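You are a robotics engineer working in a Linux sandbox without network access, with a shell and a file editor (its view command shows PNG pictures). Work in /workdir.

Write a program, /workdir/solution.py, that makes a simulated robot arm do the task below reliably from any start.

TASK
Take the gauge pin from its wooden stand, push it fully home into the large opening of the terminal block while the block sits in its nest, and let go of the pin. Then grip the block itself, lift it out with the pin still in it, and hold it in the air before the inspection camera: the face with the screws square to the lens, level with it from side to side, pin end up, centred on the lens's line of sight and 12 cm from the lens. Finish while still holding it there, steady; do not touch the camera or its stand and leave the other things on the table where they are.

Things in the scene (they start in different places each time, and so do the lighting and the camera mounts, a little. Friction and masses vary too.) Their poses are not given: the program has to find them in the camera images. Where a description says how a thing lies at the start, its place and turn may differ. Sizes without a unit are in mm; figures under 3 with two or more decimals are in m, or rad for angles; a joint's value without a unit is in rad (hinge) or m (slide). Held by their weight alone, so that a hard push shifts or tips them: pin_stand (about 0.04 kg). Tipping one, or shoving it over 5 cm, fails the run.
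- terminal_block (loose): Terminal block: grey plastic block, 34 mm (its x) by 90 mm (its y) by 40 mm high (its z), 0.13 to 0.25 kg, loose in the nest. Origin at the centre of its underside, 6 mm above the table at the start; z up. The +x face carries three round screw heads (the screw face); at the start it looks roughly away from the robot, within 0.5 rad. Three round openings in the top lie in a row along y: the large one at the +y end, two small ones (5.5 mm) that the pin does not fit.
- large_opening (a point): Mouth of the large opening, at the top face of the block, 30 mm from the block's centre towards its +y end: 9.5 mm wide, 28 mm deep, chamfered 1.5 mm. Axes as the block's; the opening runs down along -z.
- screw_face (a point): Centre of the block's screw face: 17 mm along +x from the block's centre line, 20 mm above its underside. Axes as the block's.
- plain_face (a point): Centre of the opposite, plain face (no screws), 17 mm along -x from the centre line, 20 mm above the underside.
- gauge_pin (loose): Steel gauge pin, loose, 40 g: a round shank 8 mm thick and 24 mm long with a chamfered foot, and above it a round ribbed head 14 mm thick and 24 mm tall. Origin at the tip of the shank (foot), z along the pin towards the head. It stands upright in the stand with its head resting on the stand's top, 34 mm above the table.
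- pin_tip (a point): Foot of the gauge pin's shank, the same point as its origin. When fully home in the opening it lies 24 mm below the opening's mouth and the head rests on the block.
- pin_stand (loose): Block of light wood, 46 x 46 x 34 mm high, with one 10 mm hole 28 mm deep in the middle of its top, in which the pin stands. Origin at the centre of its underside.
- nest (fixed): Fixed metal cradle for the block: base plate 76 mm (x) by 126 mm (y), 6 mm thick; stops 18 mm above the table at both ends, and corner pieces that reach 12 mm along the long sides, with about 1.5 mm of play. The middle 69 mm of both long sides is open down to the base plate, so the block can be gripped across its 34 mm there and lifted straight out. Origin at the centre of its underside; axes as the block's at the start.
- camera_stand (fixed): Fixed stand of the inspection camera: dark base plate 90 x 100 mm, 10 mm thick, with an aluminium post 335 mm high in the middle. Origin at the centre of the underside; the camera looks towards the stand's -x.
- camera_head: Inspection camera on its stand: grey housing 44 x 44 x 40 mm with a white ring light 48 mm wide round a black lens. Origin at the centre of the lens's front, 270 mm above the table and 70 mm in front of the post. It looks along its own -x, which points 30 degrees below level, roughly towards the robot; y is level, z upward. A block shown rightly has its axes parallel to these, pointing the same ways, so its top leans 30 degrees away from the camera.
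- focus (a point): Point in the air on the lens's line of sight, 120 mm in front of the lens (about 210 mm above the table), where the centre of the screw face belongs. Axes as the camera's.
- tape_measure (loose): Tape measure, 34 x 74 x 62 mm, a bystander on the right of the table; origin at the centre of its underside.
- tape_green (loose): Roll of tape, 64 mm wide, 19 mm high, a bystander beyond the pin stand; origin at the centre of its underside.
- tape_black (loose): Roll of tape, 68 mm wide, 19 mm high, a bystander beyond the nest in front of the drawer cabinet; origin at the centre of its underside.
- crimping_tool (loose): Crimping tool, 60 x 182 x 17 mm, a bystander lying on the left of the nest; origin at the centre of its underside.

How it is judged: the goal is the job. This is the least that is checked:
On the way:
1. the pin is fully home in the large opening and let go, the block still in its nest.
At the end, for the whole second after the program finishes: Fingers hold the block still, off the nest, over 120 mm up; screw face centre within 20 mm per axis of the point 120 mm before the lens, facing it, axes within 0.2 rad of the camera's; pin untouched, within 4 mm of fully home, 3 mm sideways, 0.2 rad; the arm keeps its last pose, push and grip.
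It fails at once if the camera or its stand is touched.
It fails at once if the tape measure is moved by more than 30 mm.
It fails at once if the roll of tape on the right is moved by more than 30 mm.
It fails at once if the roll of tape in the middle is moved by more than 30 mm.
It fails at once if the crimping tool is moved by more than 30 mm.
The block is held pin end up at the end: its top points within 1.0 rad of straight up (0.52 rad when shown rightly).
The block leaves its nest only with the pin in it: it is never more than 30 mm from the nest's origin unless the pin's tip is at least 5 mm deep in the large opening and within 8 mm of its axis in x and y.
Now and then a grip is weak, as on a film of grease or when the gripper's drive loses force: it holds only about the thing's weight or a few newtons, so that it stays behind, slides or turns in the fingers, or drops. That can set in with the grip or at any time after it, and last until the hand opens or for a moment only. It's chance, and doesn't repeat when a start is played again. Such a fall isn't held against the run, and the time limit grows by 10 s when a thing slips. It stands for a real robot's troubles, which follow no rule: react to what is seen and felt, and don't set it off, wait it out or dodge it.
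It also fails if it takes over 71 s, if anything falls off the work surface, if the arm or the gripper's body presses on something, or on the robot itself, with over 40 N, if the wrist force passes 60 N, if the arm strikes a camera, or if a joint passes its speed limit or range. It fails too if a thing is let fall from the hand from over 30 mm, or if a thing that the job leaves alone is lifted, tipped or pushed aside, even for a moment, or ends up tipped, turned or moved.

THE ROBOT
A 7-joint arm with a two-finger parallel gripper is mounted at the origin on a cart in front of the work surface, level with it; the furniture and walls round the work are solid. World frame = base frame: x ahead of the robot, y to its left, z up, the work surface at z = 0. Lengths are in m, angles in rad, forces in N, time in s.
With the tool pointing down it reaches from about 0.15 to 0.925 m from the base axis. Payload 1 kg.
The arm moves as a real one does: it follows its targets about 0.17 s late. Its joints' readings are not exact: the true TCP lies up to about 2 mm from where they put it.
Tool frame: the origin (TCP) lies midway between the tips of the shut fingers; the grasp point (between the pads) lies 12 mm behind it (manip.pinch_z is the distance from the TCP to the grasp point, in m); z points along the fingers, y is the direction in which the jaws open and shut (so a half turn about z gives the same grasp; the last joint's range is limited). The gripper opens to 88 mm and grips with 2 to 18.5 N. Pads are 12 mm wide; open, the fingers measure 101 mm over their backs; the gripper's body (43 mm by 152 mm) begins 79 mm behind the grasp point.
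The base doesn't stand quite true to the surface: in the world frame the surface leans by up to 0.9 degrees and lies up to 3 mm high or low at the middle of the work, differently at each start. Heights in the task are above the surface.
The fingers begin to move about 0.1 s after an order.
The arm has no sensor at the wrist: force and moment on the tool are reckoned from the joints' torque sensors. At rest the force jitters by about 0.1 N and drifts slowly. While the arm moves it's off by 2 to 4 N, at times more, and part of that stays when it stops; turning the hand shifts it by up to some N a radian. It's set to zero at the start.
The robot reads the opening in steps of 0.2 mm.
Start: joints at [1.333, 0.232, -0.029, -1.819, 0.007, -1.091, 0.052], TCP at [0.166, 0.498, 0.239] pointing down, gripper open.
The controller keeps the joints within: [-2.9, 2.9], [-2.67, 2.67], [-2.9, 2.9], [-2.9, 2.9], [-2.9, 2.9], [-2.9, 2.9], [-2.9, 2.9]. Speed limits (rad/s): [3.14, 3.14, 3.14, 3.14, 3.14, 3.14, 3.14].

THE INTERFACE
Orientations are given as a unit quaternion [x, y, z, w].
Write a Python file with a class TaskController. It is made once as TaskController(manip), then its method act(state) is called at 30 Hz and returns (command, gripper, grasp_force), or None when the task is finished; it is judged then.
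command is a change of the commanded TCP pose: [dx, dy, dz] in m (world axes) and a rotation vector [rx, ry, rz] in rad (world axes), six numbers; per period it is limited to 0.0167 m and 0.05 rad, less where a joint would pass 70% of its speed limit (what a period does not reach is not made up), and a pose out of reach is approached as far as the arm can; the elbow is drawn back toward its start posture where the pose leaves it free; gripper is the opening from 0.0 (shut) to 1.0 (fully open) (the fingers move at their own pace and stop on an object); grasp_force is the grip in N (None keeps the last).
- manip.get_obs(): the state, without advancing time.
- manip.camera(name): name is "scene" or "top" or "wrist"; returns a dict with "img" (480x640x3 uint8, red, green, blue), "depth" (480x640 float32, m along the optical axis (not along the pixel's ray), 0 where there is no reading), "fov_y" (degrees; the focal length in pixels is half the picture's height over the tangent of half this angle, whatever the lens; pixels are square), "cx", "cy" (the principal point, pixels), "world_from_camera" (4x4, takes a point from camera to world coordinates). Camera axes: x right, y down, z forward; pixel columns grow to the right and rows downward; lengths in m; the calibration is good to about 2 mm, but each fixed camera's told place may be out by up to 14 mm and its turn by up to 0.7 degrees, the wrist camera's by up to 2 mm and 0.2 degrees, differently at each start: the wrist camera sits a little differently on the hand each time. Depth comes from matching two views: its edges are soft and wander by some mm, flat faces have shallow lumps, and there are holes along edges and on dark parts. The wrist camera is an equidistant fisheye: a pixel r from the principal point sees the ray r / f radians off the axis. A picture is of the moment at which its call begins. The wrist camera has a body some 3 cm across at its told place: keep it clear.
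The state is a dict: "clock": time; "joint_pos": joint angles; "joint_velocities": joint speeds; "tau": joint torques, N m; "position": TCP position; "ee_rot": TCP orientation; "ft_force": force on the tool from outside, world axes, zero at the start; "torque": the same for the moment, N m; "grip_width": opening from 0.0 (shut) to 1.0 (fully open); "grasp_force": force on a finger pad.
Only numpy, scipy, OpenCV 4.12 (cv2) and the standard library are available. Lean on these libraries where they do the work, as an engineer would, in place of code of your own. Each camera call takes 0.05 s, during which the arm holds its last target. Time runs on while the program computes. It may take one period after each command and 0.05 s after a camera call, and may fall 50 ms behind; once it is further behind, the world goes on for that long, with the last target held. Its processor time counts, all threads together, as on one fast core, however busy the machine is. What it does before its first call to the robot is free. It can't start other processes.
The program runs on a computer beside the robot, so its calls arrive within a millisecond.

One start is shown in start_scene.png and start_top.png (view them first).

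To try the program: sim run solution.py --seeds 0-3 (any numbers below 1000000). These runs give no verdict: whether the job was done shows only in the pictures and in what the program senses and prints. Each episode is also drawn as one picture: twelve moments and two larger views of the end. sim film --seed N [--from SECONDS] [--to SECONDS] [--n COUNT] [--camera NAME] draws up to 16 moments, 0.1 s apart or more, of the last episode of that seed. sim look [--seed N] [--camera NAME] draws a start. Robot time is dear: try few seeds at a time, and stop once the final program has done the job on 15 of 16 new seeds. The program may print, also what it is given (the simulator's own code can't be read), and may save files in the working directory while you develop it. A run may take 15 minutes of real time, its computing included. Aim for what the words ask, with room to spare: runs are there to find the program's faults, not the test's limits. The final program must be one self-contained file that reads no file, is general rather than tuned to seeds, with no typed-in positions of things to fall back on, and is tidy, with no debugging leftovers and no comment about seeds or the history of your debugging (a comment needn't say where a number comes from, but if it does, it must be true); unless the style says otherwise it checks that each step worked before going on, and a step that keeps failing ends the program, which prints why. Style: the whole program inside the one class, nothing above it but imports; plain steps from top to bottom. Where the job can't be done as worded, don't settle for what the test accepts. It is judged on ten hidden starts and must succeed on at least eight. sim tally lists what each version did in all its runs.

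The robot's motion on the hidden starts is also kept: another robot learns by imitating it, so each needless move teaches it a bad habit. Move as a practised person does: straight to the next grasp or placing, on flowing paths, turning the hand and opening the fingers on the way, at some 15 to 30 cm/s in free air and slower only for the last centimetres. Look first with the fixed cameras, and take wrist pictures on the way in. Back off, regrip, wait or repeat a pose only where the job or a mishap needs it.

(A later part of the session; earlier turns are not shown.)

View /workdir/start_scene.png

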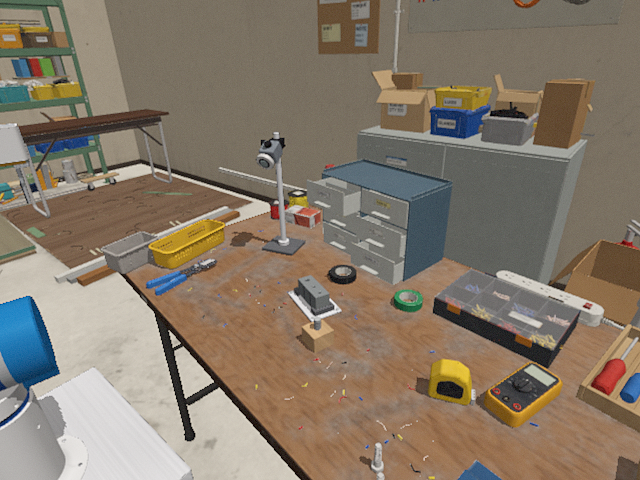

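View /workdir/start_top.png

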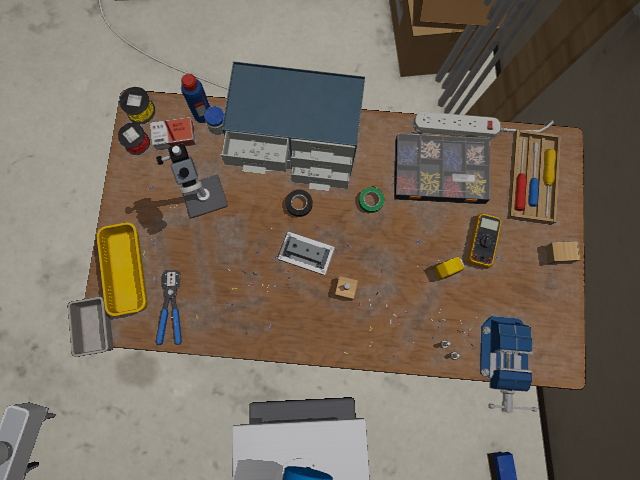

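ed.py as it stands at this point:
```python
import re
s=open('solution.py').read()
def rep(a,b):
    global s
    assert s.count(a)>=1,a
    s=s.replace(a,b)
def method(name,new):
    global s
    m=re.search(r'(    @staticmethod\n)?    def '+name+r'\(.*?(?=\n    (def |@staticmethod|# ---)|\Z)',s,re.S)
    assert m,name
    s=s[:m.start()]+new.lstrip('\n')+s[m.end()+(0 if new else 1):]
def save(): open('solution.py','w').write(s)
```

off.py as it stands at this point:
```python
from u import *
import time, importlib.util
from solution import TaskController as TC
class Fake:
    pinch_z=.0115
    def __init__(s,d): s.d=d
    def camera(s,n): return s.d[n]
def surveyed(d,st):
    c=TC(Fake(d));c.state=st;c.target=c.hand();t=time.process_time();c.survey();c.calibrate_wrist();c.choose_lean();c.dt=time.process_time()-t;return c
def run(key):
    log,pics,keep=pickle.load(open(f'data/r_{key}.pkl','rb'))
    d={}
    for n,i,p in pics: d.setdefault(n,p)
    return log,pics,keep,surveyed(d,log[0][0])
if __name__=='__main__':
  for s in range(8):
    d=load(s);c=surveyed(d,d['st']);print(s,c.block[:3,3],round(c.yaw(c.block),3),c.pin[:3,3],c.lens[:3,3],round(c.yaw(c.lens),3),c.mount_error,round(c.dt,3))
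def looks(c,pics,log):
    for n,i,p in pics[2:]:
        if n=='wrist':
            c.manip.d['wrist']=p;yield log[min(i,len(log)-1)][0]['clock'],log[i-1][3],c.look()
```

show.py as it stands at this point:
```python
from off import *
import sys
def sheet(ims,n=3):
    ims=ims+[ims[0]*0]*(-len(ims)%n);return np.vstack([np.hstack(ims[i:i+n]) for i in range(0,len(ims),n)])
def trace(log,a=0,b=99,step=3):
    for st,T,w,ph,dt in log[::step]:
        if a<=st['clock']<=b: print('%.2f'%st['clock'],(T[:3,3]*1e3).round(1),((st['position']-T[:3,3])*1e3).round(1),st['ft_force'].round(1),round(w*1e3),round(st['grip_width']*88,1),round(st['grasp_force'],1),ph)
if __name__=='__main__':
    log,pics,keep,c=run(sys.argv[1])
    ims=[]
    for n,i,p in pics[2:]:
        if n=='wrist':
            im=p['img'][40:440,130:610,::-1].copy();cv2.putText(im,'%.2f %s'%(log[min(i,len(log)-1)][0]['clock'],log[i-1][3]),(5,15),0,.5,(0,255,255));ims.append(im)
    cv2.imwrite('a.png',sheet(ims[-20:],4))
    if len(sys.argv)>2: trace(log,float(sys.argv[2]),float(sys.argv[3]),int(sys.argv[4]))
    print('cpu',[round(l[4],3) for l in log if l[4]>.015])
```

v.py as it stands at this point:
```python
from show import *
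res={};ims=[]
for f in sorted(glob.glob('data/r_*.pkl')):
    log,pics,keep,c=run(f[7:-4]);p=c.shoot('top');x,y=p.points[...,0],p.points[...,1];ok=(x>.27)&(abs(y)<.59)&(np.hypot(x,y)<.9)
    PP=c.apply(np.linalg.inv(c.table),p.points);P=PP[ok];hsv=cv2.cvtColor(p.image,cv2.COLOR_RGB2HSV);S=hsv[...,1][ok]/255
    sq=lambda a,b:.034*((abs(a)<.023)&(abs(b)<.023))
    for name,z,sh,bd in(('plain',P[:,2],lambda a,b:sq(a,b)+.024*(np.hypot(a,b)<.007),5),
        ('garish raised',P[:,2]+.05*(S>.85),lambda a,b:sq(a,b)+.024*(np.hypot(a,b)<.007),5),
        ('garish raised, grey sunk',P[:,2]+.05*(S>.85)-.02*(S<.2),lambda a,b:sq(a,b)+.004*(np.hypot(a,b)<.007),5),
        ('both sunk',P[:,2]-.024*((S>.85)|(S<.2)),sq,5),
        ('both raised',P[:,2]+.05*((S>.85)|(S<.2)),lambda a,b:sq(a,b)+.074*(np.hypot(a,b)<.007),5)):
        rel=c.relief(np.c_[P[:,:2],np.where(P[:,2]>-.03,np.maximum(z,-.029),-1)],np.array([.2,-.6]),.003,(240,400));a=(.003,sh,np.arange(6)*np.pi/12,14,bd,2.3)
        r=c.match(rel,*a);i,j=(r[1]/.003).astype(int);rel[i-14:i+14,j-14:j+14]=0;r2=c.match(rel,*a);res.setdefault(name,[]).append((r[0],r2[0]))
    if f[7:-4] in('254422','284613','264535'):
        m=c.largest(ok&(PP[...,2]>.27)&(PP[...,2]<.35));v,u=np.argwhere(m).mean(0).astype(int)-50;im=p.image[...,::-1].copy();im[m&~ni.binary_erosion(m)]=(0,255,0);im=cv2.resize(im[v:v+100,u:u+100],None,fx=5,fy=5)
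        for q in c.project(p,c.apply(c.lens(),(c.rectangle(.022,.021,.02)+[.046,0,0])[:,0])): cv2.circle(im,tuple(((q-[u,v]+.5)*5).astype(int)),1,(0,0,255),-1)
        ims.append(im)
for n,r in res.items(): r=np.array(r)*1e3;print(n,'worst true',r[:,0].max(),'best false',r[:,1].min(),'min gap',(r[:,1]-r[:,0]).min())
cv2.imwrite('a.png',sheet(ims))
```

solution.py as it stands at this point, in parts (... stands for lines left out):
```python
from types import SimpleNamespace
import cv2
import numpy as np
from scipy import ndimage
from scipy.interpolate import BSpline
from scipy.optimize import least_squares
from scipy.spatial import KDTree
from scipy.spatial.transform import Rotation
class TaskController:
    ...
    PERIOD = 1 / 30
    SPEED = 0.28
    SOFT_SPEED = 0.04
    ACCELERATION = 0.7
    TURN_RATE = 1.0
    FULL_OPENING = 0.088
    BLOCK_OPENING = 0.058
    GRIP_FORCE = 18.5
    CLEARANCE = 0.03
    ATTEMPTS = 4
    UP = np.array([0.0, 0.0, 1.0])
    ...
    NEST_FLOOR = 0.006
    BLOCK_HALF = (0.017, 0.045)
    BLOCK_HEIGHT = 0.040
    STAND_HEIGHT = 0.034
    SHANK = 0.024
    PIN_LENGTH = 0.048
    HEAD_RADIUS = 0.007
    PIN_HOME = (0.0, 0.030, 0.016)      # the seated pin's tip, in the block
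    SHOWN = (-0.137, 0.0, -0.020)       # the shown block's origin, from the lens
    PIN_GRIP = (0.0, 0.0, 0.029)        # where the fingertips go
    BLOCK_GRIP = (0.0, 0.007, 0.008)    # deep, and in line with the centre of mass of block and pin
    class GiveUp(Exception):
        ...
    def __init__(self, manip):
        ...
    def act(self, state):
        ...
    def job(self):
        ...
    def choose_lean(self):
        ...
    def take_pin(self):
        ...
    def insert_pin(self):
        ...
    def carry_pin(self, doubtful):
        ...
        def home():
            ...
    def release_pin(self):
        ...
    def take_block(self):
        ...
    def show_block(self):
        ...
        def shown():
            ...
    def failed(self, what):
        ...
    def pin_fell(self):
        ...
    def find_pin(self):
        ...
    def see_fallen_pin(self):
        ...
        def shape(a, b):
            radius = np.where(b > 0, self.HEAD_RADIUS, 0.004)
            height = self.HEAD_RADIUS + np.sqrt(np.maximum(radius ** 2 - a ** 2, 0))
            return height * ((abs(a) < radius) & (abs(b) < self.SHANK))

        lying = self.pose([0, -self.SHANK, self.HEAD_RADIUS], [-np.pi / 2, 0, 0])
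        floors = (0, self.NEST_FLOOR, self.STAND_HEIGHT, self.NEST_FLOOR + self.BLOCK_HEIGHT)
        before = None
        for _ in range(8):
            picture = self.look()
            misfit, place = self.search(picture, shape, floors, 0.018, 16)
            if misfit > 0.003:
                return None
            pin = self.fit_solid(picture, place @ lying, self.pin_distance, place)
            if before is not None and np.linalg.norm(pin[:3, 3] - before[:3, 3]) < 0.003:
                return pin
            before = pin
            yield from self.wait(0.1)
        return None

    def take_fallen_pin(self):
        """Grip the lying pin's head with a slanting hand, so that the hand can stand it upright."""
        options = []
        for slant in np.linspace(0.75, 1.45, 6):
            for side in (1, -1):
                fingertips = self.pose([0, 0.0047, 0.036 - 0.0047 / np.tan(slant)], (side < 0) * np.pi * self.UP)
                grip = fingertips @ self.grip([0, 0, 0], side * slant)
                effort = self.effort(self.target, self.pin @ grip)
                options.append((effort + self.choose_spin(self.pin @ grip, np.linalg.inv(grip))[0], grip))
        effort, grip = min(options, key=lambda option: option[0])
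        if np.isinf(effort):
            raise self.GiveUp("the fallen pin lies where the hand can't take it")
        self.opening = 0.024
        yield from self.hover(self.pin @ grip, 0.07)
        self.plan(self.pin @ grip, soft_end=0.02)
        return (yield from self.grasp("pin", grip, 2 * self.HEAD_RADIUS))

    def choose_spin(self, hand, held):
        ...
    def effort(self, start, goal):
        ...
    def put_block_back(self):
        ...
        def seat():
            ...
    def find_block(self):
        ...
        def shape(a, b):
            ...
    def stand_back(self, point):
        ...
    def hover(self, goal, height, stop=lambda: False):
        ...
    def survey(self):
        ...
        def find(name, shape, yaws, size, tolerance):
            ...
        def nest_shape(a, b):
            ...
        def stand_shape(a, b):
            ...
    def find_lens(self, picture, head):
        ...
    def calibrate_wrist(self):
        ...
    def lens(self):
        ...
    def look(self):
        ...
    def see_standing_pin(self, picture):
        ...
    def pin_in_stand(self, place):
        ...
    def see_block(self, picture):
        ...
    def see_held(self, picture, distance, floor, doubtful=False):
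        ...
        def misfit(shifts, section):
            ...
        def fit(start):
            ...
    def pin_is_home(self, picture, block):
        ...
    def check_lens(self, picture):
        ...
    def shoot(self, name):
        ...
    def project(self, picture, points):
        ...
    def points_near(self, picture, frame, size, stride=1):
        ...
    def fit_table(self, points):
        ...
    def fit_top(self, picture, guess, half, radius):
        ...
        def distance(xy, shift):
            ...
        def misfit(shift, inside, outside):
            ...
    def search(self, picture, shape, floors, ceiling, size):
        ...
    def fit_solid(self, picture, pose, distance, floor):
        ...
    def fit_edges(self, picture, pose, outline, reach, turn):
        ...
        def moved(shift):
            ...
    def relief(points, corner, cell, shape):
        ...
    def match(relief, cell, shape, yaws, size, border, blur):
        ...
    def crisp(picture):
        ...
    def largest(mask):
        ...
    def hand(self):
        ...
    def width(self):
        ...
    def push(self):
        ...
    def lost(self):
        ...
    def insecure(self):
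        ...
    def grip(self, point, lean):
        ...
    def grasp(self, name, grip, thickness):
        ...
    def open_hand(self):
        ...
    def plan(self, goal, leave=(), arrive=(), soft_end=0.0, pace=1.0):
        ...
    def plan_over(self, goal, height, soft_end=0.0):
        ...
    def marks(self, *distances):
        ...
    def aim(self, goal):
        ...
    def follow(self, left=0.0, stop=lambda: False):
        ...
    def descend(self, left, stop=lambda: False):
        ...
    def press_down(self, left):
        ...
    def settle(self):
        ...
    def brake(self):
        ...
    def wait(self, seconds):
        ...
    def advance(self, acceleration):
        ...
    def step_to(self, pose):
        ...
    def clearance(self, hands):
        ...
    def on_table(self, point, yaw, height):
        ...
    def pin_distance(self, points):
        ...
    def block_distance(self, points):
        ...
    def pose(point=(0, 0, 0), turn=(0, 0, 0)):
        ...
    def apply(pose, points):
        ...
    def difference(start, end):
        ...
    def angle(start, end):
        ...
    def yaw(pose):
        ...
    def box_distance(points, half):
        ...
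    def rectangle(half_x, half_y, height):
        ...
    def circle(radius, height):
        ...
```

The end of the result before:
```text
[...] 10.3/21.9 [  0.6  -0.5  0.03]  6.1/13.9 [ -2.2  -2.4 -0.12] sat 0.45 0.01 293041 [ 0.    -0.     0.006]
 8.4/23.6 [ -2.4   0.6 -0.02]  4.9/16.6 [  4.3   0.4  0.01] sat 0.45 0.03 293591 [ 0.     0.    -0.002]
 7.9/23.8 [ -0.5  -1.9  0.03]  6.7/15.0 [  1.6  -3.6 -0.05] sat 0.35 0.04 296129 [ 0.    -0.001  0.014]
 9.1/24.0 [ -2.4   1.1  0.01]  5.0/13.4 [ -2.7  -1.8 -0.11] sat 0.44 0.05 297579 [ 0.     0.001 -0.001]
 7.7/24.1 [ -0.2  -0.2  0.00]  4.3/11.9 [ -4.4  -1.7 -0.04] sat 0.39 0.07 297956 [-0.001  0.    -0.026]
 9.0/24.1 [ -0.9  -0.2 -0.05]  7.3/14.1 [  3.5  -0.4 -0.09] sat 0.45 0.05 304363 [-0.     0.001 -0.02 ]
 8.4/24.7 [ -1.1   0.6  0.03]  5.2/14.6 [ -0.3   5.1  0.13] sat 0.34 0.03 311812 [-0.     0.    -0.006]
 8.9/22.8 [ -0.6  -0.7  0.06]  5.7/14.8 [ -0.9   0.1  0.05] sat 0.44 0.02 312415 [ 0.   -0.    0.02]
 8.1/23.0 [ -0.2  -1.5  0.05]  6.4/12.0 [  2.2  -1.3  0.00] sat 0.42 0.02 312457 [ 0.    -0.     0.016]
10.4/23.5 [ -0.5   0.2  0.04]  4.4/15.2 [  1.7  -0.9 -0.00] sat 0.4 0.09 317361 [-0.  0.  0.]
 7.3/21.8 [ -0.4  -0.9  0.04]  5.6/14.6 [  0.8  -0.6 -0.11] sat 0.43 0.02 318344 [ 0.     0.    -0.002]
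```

```bash
cd /workdir; t(){ (cat solution.py devtail.py faulttail.py; echo "$1") > devf.py; echo "== $1"; sim run devf.py --seeds $2 | grep -v -E "drawn|printed|^[0-9]+ run"; }
( t "PHASE='insert_pin';LO=0;HI=.001;DUR=.25;GAP=2.5;SALT=0" 40
t "PHASE='insert_pin';LO=.2;HI=.6;DUR=.03;GAP=1.2;SALT=0" 41-42
t "PHASE='insert_pin';LO=.15;HI=.9;DUR=.2;GAP=2.5;SALT=0" 8
t "PHASE='insert_pin';LO=.15;HI=.9;DUR=.2;GAP=2.5;SALT=0" 43-44
t "PHASE='show_block';LO=.2;HI=.9;DUR=.03;GAP=.6;SALT=0" 45-46 ) | tee o2.txt
```

```text
== PHASE='insert_pin';LO=0;HI=.001;DUR=.25;GAP=2.5;SALT=0
seed 40: ran (15.29 s, 0.28 s of it while the program computed)
  peaks (forces smoothed over 0.04 s; joint_speed as a share of its limit): {'wrist_N': 5.72, 'joint_speed': 0.3}
    DROP at 4.74 share 0.0 [ 0.4612 -0.1361  0.0413]
    5.2 s: the pin slipped out of the fingers
    Done: the block is held before the lens with the pin home.
    KEY 283663 t 13.8417 lean 0.08 rooms [68, 39, 68, 39, 56, 56]
== PHASE='insert_pin';LO=.2;HI=.6;DUR=.03;GAP=1.2;SALT=0
seed 41: ran (12.27 s, 0.28 s of it while the program computed)
  peaks (forces smoothed over 0.04 s; joint_speed as a share of its limit): {'wrist_N': 5.57, 'joint_speed': 0.42}
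    DROP at 5.57 share 0.54 [ 0.5383 -0.0525  0.1101]
    Done: the block is held before the lens with the pin home.
    KEY 270626 t 10.8167 lean 0.16 rooms [68, 40, 38, 41]
seed 42: ran (13.37 s, 0.25 s of it while the program computed)
  peaks (forces smoothed over 0.04 s; joint_speed as a share of its limit): {'wrist_N': 7.45, 'joint_speed': 0.4}
    DROP at 6.17 share 0.52 [ 0.4451 -0.2073  0.1134]
    Done: the block is held before the lens with the pin home.
    KEY 273627 t 11.9167 lean 0.0 rooms [68, 68, 56, 56]
== PHASE='insert_pin';LO=.15;HI=.9;DUR=.2;GAP=2.5;SALT=0
seed 8: ran (10.51 s, 1.07 s of it while the program computed)
  peaks (forces smoothed over 0.04 s; joint_speed as a share of its limit): {'wrist_N': 1.61, 'joint_speed': 0.36}
    DROP at 5.7 share 0.63 [ 0.5216 -0.0385  0.1109]
    6.2 s: the pin slipped out of the fingers
    Stopped: the fallen pin lies where the hand can't take it.
    KEY 282412 t 8.55 lean 0.0 rooms [68, 44, 46]
== PHASE='insert_pin';LO=.15;HI=.9;DUR=.2;GAP=2.5;SALT=0
seed 43: ran (23.39 s, 1.18 s of it while the program computed)
  peaks (forces smoothed over 0.04 s; joint_speed as a share of its limit): {'wrist_N': 5.24, 'joint_speed': 0.68}
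    DROP at 5.86 share 0.55 [ 0.4639 -0.1459  0.1147]
    6.3 s: the pin slipped out of the fingers
    Done: the block is held before the lens with the pin home.
    KEY 295488 t 21.9417 lean 0.0 rooms [68, 68, 68, 68, 50, 50, 61, 56, 56]
seed 44: stopped at 33.89 s: the program stopped with an error, or used up its computing time (33.89 s, 4.71 s of it while the program computed)
  peaks (forces smoothed over 0.04 s; joint_speed as a share of its limit): {'wrist_N': 7.92, 'joint_speed': 0.65}
    Traceback (most recent call last):
      File "/workdir/devf.py", line 968, in act
        pickle.dump((s.log,s.rec.pics,keep),open(f'/workdir/data/r_{key}.pkl','wb')); print('KEY',key,'t',st['clock'],'lean',s.lean,'rooms',s.rooms)
        ~~~~~~~~~~~^^^^^^^^^^^^^^^^^^^^^^^^^^^^^^^^^^^^^^^^^^^^^^^^^^^^^^^^^^^^^^^^^
    OSError: [Errno 27] File too large
    DROP at 6.9 share 0.73 [ 0.4697 -0.0443  0.1081]
    7.1 s: a slip of 12 mm and 0.01 rad
    7.4 s: the pin slipped out of the fingers
    26.7 s: the pin is not home
    Stopped: the fallen pin is nowhere to be seen.
== PHASE='show_block';LO=.2;HI=.9;DUR=.03;GAP=.6;SALT=0
seed 45: ran (14.37 s, 0.27 s of it while the program computed)
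  peaks (forces smoothed over 0.04 s; joint_speed as a share of its limit): {'wrist_N': 7.17, 'joint_speed': 0.42}
    DROP at 11.15 share 0.56 [0.4832 0.1125 0.1014]
    Done: the block is held before the lens with the pin home.
    KEY 297579 t 12.9167 lean 0.0 rooms [68, 68, 56, 56, 68]
seed 46: ran (13.68 s, 0.25 s of it while the program computed)
  peaks (forces smoothed over 0.04 s; joint_speed as a share of its limit): {'wrist_N': 5.02, 'joint_speed': 0.43}
    DROP at 10.82 share 0.79 [0.519  0.0766 0.1384]
    Done: the block is held before the lens with the pin home.
    KEY 261041 t 12.2333 lean 0.0 rooms [68, 68, 56, 56, 68]
```

```bash
cd /workdir; ls -laS data | head -3; sim film --seed 44 --from 7 --to 28 --n 16 --camera wrist | tee o3.txt; cp $(grep -o '/workdir/pics/.*png' o3.txt) a.png
```

View /workdir/a.png

```text
total 1310996
-rw-r--r-- 1 agent agent 67108864 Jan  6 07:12 r_292548.pkl
-rw-r--r-- 1 agent agent 65673899 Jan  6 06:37 r_261812.pkl
picture: /workdir/pics/part_0_44.png
```

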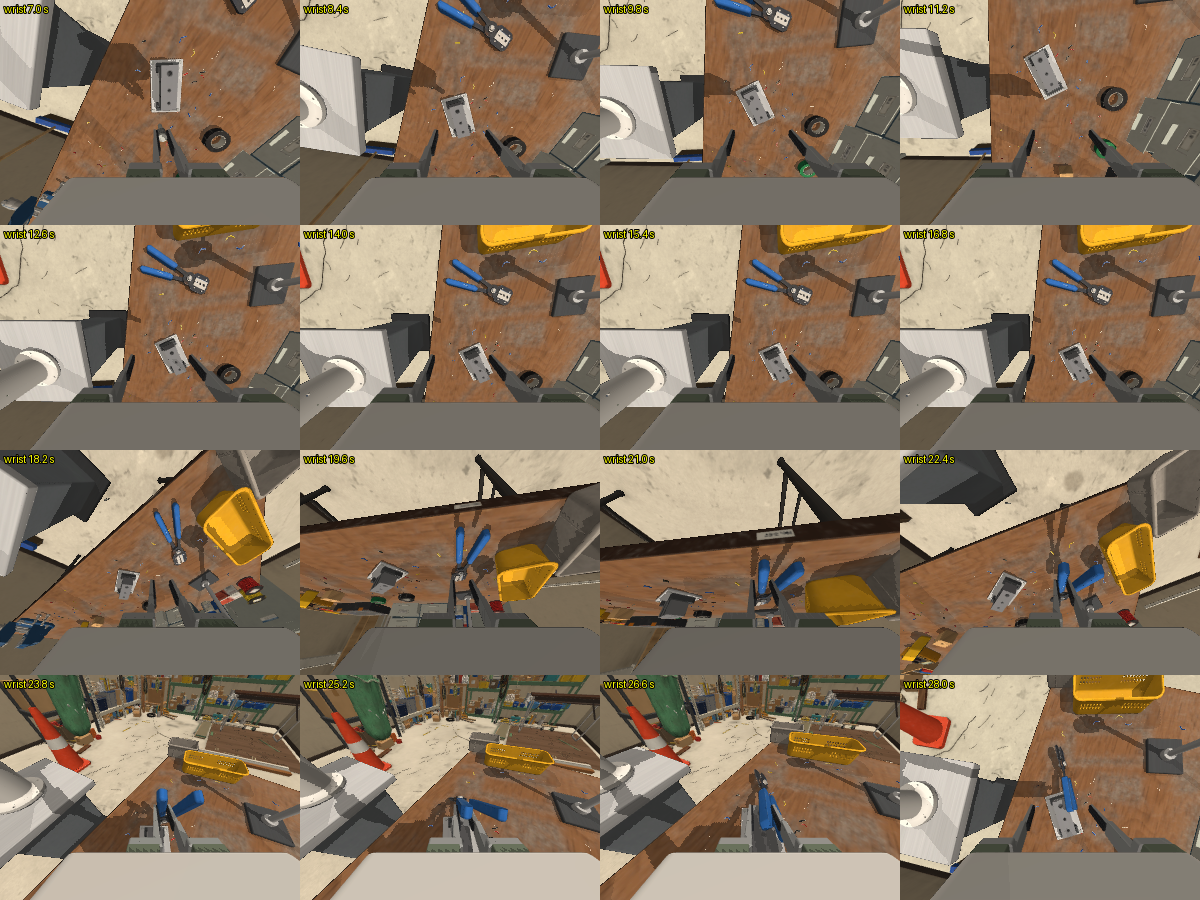

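```bash
cd /workdir; rm data/r_292548.pkl; python3 - <<'E'
from ed import *
rep('''            if misfit > 0.003:
                return None
''','''            if misfit > 0.0027 or not self.is_steel(picture, place @ lying):
                return None
''')
rep('''    def take_fallen_pin(self''','''    def is_steel(self, picture, pin):
        """Whether what lies at this pose is grey from end to end, unlike a tool's handle."""
        axis = self.apply(pin, np.linspace(0.005, 0.043, 20)[None, :, None] * self.UP)
        colours = cv2.remap(picture.image, self.project(picture, axis).astype(np.float32), None, cv2.INTER_LINEAR)
        return np.mean(cv2.cvtColor(colours, cv2.COLOR_RGB2HSV)[..., 1] < 0.25 * 255) > 0.8

    def take_fallen_pin(self''')
save()
E
sed -i 's/pickle.dump((s.log,s.rec.pics,keep)/pickle.dump((s.log,s.rec.pics[:2]+s.rec.pics[2:][-24:],keep)/' devtail.py
cat > v.py <<'E'
from off import *
for f in sorted(glob.glob('data/r_*.pkl')):
    log,pics,keep,c=run(f[7:-4]);c.table=keep['table'];c.state=log[-1][0];o=[];S=c.search;m=[]
    c.search=lambda *a:(m.append(S(*a)),m[-1])[1]
    for t,ph,p in looks(c,pics,log):
        if ph.endswith('stand_back/settle') or (ph=='show_block/follow' and p.hand[2,3]>.07):
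            g=c.see_fallen_pin()
            try: next(g);r='PIN'
            except StopIteration: r='-'
            o.append('%s:%.1f%s'%(ph[:8],m[-1][0]*1e3,r))
    print(f[7:-4],*o)
E
OMP_NUM_THREADS=1 python3 v.py
t(){ (cat solution.py devtail.py faulttail.py; echo "$1") > devf.py; echo "== $1"; sim run devf.py --seeds $2 | grep -v -E "drawn|printed|^[0-9]+ run"; }
t "PHASE='insert_pin';LO=.15;HI=.9;DUR=.2;GAP=2.5;SALT=0" 44; t "PHASE='insert_pin';LO=.2;HI=.4;DUR=.06;GAP=2.5;SALT=0" 41-42; python3 show.py 292548
```

View /workdir/a.png

```text
244989 show_blo:3.5-
252174 show_blo:3.1-
254422 show_blo:2.7-
261041 show_blo:3.8-
261812 find_pin:1.7PIN find_pin:1.9PIN find_pin:2.2PIN find_pin:2.0PIN show_blo:2.7- show_blo:2.7-
264113 find_pin:1.8PIN find_pin:2.0PIN show_blo:3.4-
264535
270626 show_blo:3.9-
271009 show_blo:3.2- find_blo:3.0-
272467 show_blo:3.3-
273627 show_blo:2.9-
276425 show_blo:3.4-
280008
280852
282412 find_pin:1.7PIN find_pin:1.7PIN
283663 show_blo:2.8-
283905 show_blo:2.8-
284378 show_blo:2.9-
284613
285408 show_blo:4.0-
287268 show_blo:4.2-
293041 show_blo:3.1- find_blo:3.1- show_blo:3.2-
293591 find_pin:2.2PIN find_pin:2.0PIN show_blo:3.3-
295488 find_pin:1.8PIN find_pin:1.8PIN show_blo:3.0-
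296129 show_blo:2.9-
297579 show_blo:2.9-
297956 show_blo:3.1-
304363 find_pin:1.2PIN find_pin:1.3PIN show_blo:2.9-
311812 show_blo:3.0-
312415 find_pin:1.3PIN find_pin:1.3PIN find_pin:2.9- show_blo:2.9-
312457 show_blo:2.7-
317361 show_blo:2.9-
318344 show_blo:3.0- find_blo:2.7- find_blo:2.6-
== PHASE='insert_pin';LO=.15;HI=.9;DUR=.2;GAP=2.5;SALT=0
seed 44: ran (35.03 s, 3.19 s of it while the program computed)
  peaks (forces smoothed over 0.04 s; joint_speed as a share of its limit): {'wrist_N': 4.46, 'joint_speed': 0.62}
    DROP at 6.94 share 0.73 [ 0.4698 -0.044   0.1081]
    7.1 s: a slip of 12 mm and 0.01 rad
    7.4 s: the pin slipped out of the fingers
    14.4 s: the pin slipped out of the fingers
    22.0 s: the pin slipped out of the fingers
    33.6 s: the pin is not home
    Stopped: the pin could not be brought home.
    KEY 292548 t 33.575 lean 0.0 rooms [68, 68, 68, 68, 68, 68, 36, 68, 68, 68, 68, 36, 68, 68, 66, 66, 36]
== PHASE='insert_pin';LO=.2;HI=.4;DUR=.06;GAP=2.5;SALT=0
seed 41: ran (13.57 s, 1.41 s of it while the program computed)
  peaks (forces smoothed over 0.04 s; joint_speed as a share of its limit): {'wrist_N': 0.79, 'joint_speed': 0.42}
    DROP at 5.32 share 0.37 [ 0.5335 -0.0826  0.104 ]
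    5.7 s: the pin slipped out of the fingers
    Stopped: the fallen pin is nowhere to be seen.
    KEY 270626 t 11.675 lean 0.16 rooms [68, 39, 49, 49, 35]
seed 42: ran (22.79 s, 1.19 s of it while the program computed)
  peaks (forces smoothed over 0.04 s; joint_speed as a share of its limit): {'wrist_N': 7.28, 'joint_speed': 0.51}
    DROP at 5.95 share 0.36 [ 0.4475 -0.2489  0.1074]
    6.3 s: the pin slipped out of the fingers
    Done: the block is held before the lens with the pin home.
    KEY 273627 t 21.3417 lean 0.0 rooms [68, 68, 68, 68, 30, 30, 49, 46, 56]
cpu [0.358, 0.029, 0.019, 0.021, 0.024, 0.029, 0.041, 0.029, 0.528, 0.688, 0.016, 0.032, 0.521, 0.661, 0.016, 0.03, 0.519, 0.644, 0.017, 0.03, 0.019]
```

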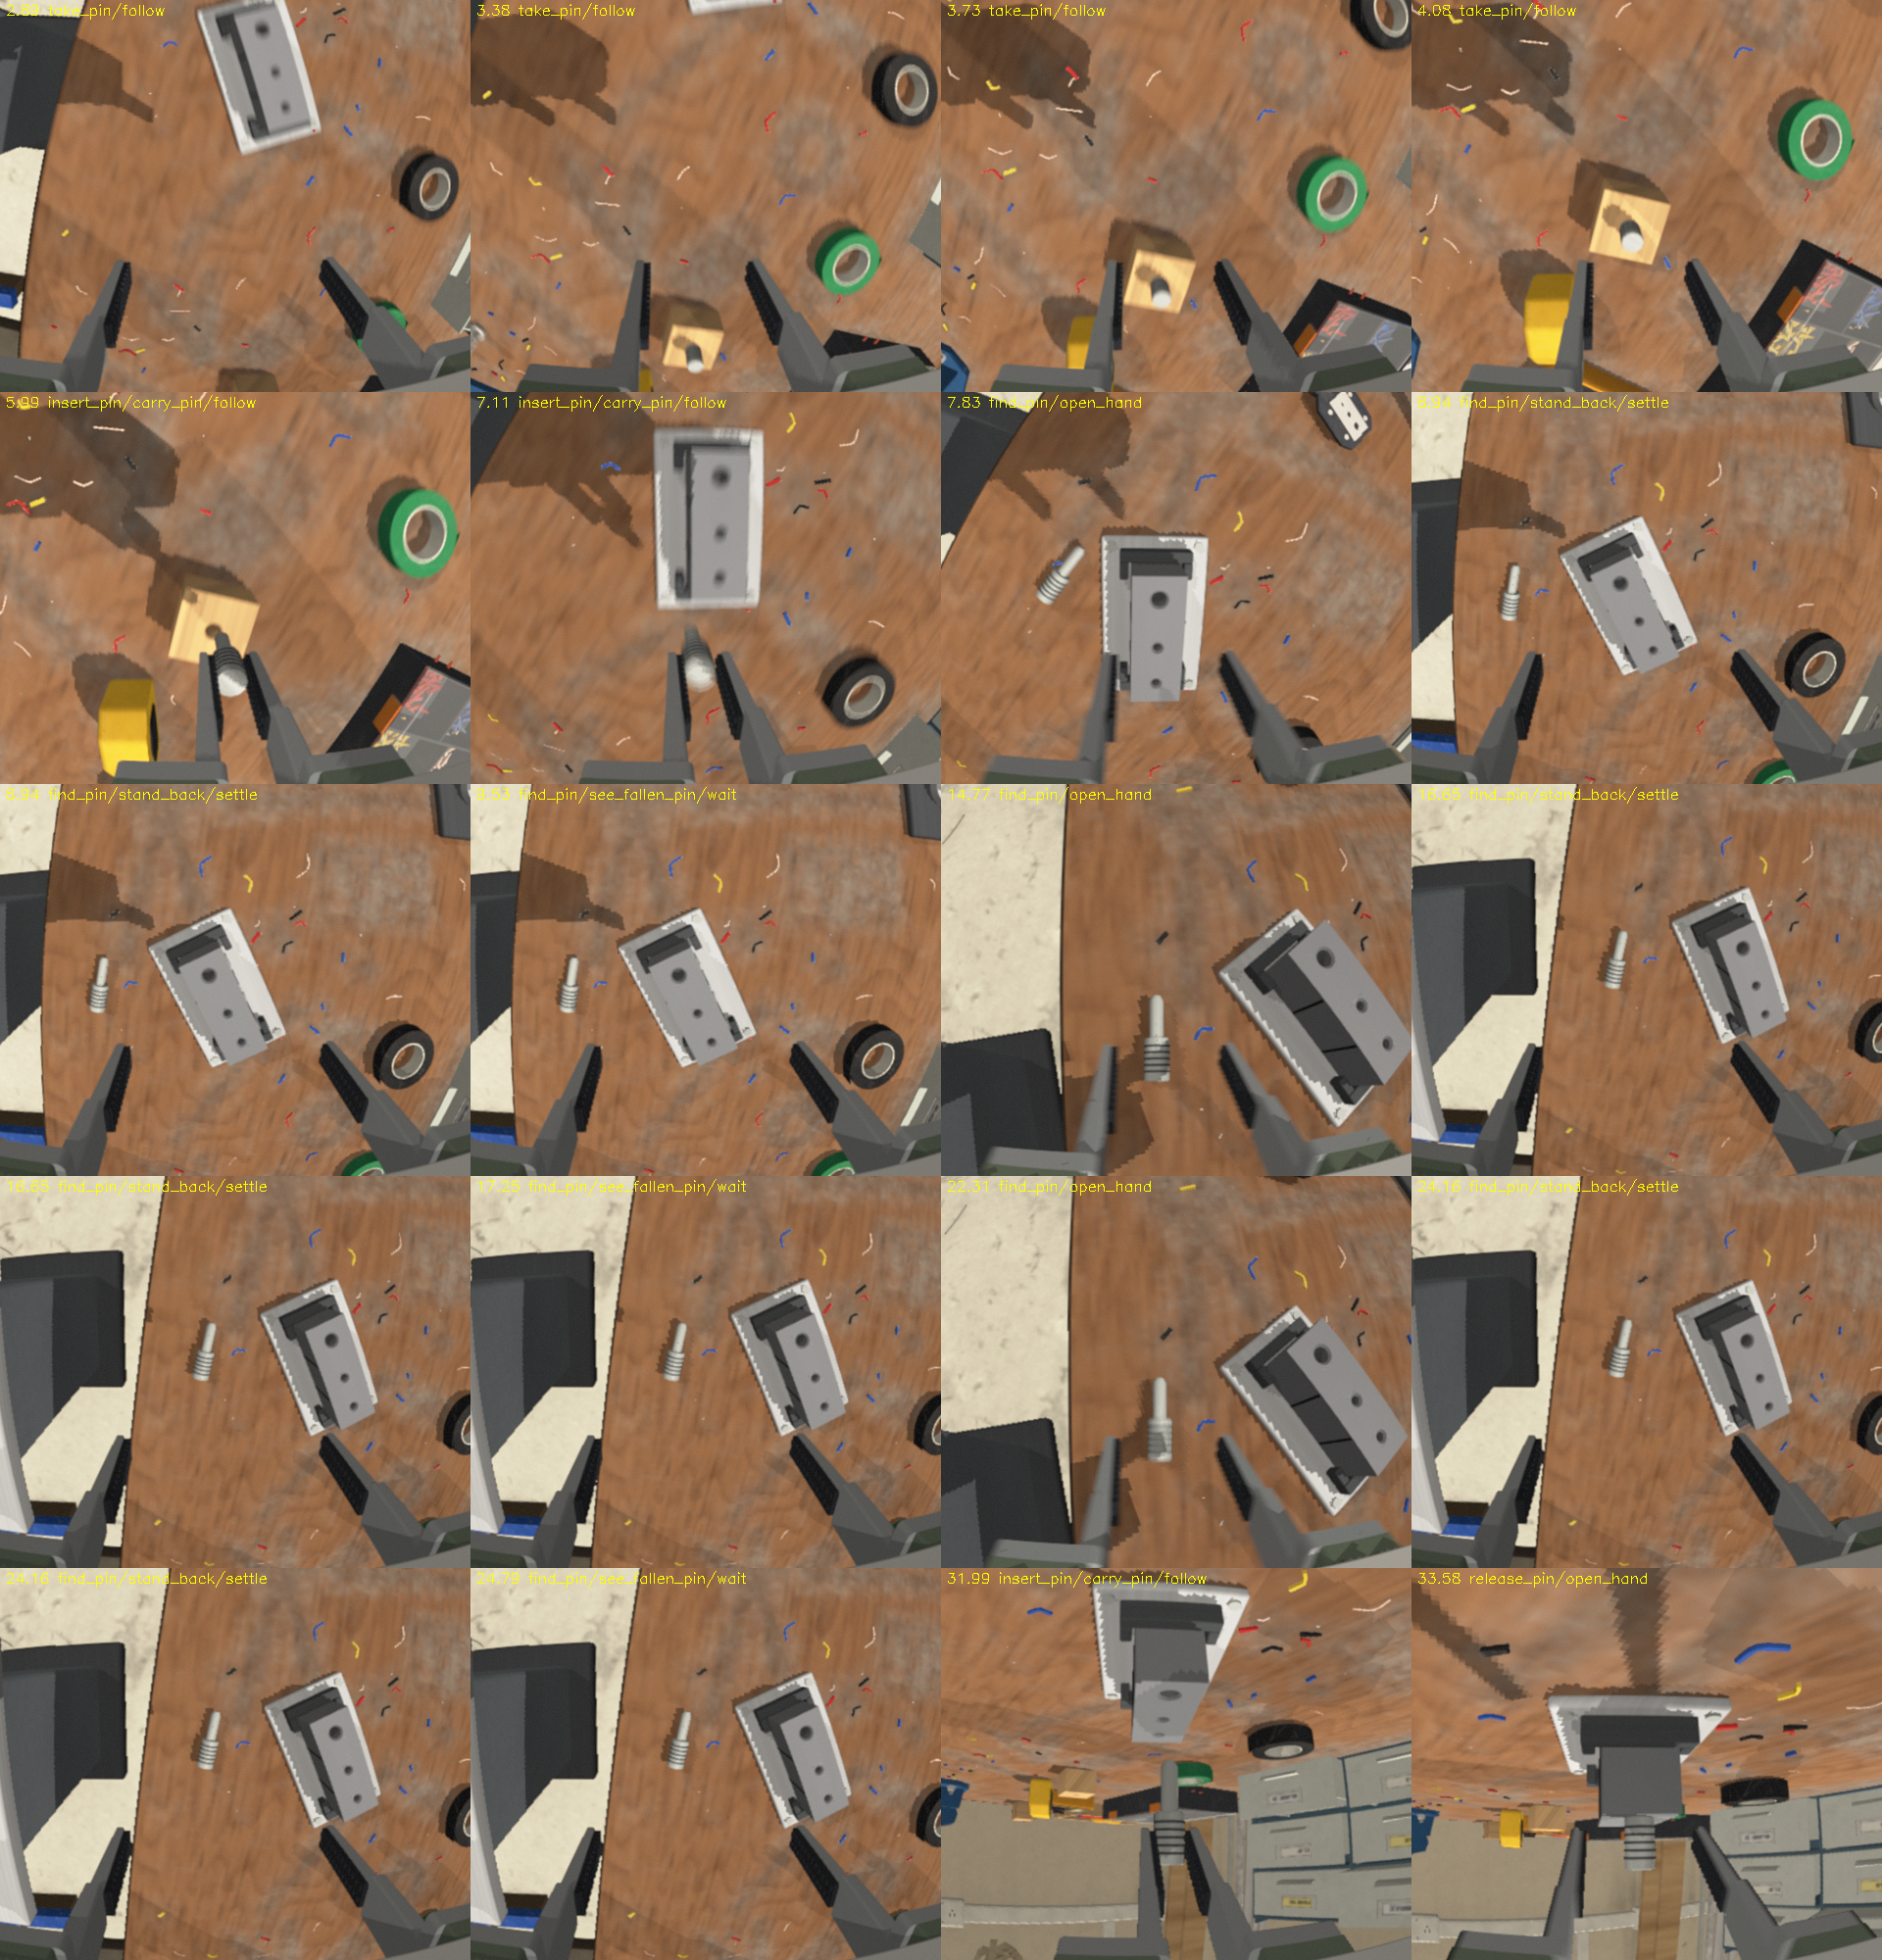

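```bash
cd /workdir; cat > v.py <<'E'
from show import *
for k in (292548,273627,295488,312415):
    log,pics,keep,c=run(k);Ti=np.linalg.inv(keep['table']);print(k)
    for i in range(1,len(log)):
        if 'take_fallen_pin/grasp' in log[i-1][3] and 'take_fallen' not in log[i][3]:
            print(' slant %.2f'%np.arcsin(-log[i][1][2,2]))
            for st,T,w,ph,dt in log[i-6:i+16:2]: print('   %.2f z %.1f cmd %.1f'%(st['clock'],c.apply(Ti,st['position'])[2]*1e3,c.apply(Ti,T[:3,3])[2]*1e3),st['ft_force'].round(1),round(st['grip_width']*88,1),round(st['grasp_force'],1))
E
python3 v.py; python3 show.py 270626
```

View /workdir/a.png

```text
292548
 slant 1.03
   13.40 z 2.9 cmd 2.2 [-0.1 -1.6  1.4] 24.0 0.0
   13.47 z 2.8 cmd 2.2 [-0.2 -1.5  1.4] 21.9 0.0
   13.53 z 2.7 cmd 2.2 [-0.1 -1.5  1.6] 13.2 18.8
   13.60 z 2.7 cmd 3.0 [-0.2 -1.7  2.7] 13.0 18.5
   13.67 z 2.7 cmd 6.9 [-0.2 -2.   3.6] 13.0 18.5
   13.73 z 2.8 cmd 13.9 [-0.  -1.4  1.1] 13.4 7.7
   13.80 z 4.6 cmd 24.0 [-0.5 -1.8  0.5] 13.7 1.3
   13.87 z 9.5 cmd 34.9 [-0.9 -1.3  1.4] 10.1 1.1
   13.93 z 16.9 cmd 39.5 [-0.5 -1.2  0.9] 2.4 0.0
   14.00 z 25.8 cmd 39.5 [-0.8 -0.9  0.4] 0.7 0.0
   14.07 z 33.0 cmd 39.5 [-1.1 -1.6  0.8] 0.5 0.0
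 slant 1.04
   20.98 z 2.6 cmd 2.0 [-0.3 -2.7  1.2] 24.0 0.0
   21.04 z 2.6 cmd 2.0 [-0.1 -2.9  1.3] 21.9 0.0
   21.11 z 2.5 cmd 2.0 [-0.  -2.8  1.5] 13.2 18.8
   21.18 z 2.5 cmd 2.8 [-0.1 -3.3  2.3] 13.0 18.4
   21.24 z 2.5 cmd 6.7 [ 0.1 -3.3  3. ] 13.0 18.5
   21.31 z 2.6 cmd 13.7 [-0.1 -2.7  1.3] 13.4 7.7
   21.38 z 4.4 cmd 23.8 [-0.5 -3.3  1.1] 13.6 3.7
   21.44 z 9.2 cmd 37.0 [-0.6 -3.  -0.3] 10.6 18.1
   21.51 z 16.6 cmd 46.3 [-0.6 -2.   0.1] 10.3 17.9
   21.57 z 26.6 cmd 49.4 [-0.9 -2.8 -0.6] 10.3 17.9
   21.64 z 36.7 cmd 49.4 [-0.8 -1.8  0.6] 10.3 17.9
 slant 1.05
   28.43 z 3.0 cmd 2.4 [-0.7 -1.6  1.6] 24.0 0.0
   28.49 z 2.9 cmd 2.4 [-0.7 -1.7  1.5] 21.9 0.0
   28.56 z 2.9 cmd 2.4 [-0.5 -1.9  1.3] 13.0 18.9
   28.62 z 2.9 cmd 3.2 [-0.8 -2.1  2.1] 13.0 18.5
   28.69 z 2.9 cmd 7.0 [-0.7 -2.2  2.7] 13.0 18.5
   28.76 z 2.9 cmd 14.0 [-0.6 -1.9  0.6] 13.0 18.5
   28.82 z 4.8 cmd 24.1 [-0.9 -2.  -0. ] 13.0 18.5
   28.89 z 9.5 cmd 37.3 [-0.2 -1.2 -0.6] 13.0 18.5
   28.96 z 16.9 cmd 51.3 [-0.7 -2.2 -1.1] 13.0 18.5
   29.02 z 27.2 cmd 63.6 [ 0.1 -0.9 -0.5] 13.0 18.5
   29.09 z 39.5 cmd 74.3 [ 0.2 -1.  -0.2] 13.0 18.5
273627
 slant 1.05
   11.81 z 3.7 cmd 3.5 [ 1.3 -1.9  0. ] 24.0 0.0
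   11.88 z 3.6 cmd 3.5 [ 1.3 -1.9  0.2] 21.9 0.0
   11.94 z 3.5 cmd 3.5 [ 1.4 -1.7  0.6] 13.4 18.6
   12.01 z 3.5 cmd 4.3 [ 1.5 -1.7  0.5] 13.2 18.4
   12.07 z 3.5 cmd 8.2 [ 1.4 -1.8  0.3] 13.2 18.4
   12.14 z 3.7 cmd 15.2 [ 1.6 -1.9 -0.7] 13.2 18.4
   12.21 z 5.3 cmd 25.3 [ 1.4 -1.3 -1.7] 13.2 18.4
   12.28 z 10.2 cmd 38.5 [ 0.5 -1.6 -1.7] 13.2 18.4
   12.34 z 18.4 cmd 53.6 [ 0.7 -2.3 -1.4] 13.2 18.4
   12.41 z 29.2 cmd 67.1 [ 0.2 -1.6 -1.2] 13.2 18.4
   12.47 z 42.0 cmd 79.0 [ 1.5 -2.2 -1.4] 13.2 18.4
295488
 slant 0.90
   12.41 z 2.8 cmd 3.4 [-0.4  0.2  0.3] 24.0 0.0
   12.47 z 2.5 cmd 3.4 [0.2 0.4 1.4] 21.9 0.5
   12.54 z 2.5 cmd 3.4 [-0.3  0.2  1. ] 13.4 18.7
   12.61 z 2.5 cmd 4.2 [-0.3 -0.1  0.4] 13.2 18.5
   12.68 z 2.6 cmd 8.1 [-0.3 -0.3  0. ] 13.2 18.6
   12.74 z 3.0 cmd 15.1 [-0.8 -0.3 -0.9] 13.2 18.5
   12.81 z 5.2 cmd 25.2 [-0.6 -0.5 -1.9] 13.2 18.5
   12.88 z 9.9 cmd 38.4 [-0.5 -0.1 -2. ] 13.2 18.5
   12.94 z 17.5 cmd 53.7 [-0.6 -0.4 -1.6] 13.2 18.5
   13.01 z 28.0 cmd 67.6 [-0.2 -1.  -2.6] 13.2 18.5
   13.07 z 40.8 cmd 79.8 [-2.  -0.7 -1.3] 13.2 18.5
312415
 slant 0.88
   11.88 z 7.2 cmd 5.7 [ 1.1 -2.4  0.1] 24.0 0.0
   11.95 z 6.8 cmd 5.7 [ 1.2 -2.2 -0. ] 17.7 0.0
   12.02 z 6.8 cmd 5.7 [ 0.9 -2.4  1.6] 12.0 18.5
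   12.08 z 6.8 cmd 6.5 [ 0.8 -2.6  1.9] 12.0 18.5
   12.15 z 6.7 cmd 10.3 [ 0.6 -2.5  2.3] 12.0 18.5
   12.22 z 6.8 cmd 17.3 [ 1.2 -2.   1. ] 12.0 18.5
   12.28 z 8.0 cmd 27.4 [ 1.4 -2.1 -1.1] 12.0 18.5
   12.35 z 12.5 cmd 40.7 [ 1.1 -1.3 -1.6] 12.0 18.5
   12.42 z 20.3 cmd 56.4 [ 0.8 -1.4 -1.4] 12.0 18.5
   12.48 z 31.2 cmd 71.2 [ 0.6 -0.9 -1.7] 12.0 18.5
   12.55 z 44.7 cmd 84.4 [ 0.8 -1.5 -1.2] 12.0 18.5
cpu [0.327, 0.028, 0.025, 0.022, 0.041, 0.023, 0.534, 0.469, 0.47]
```

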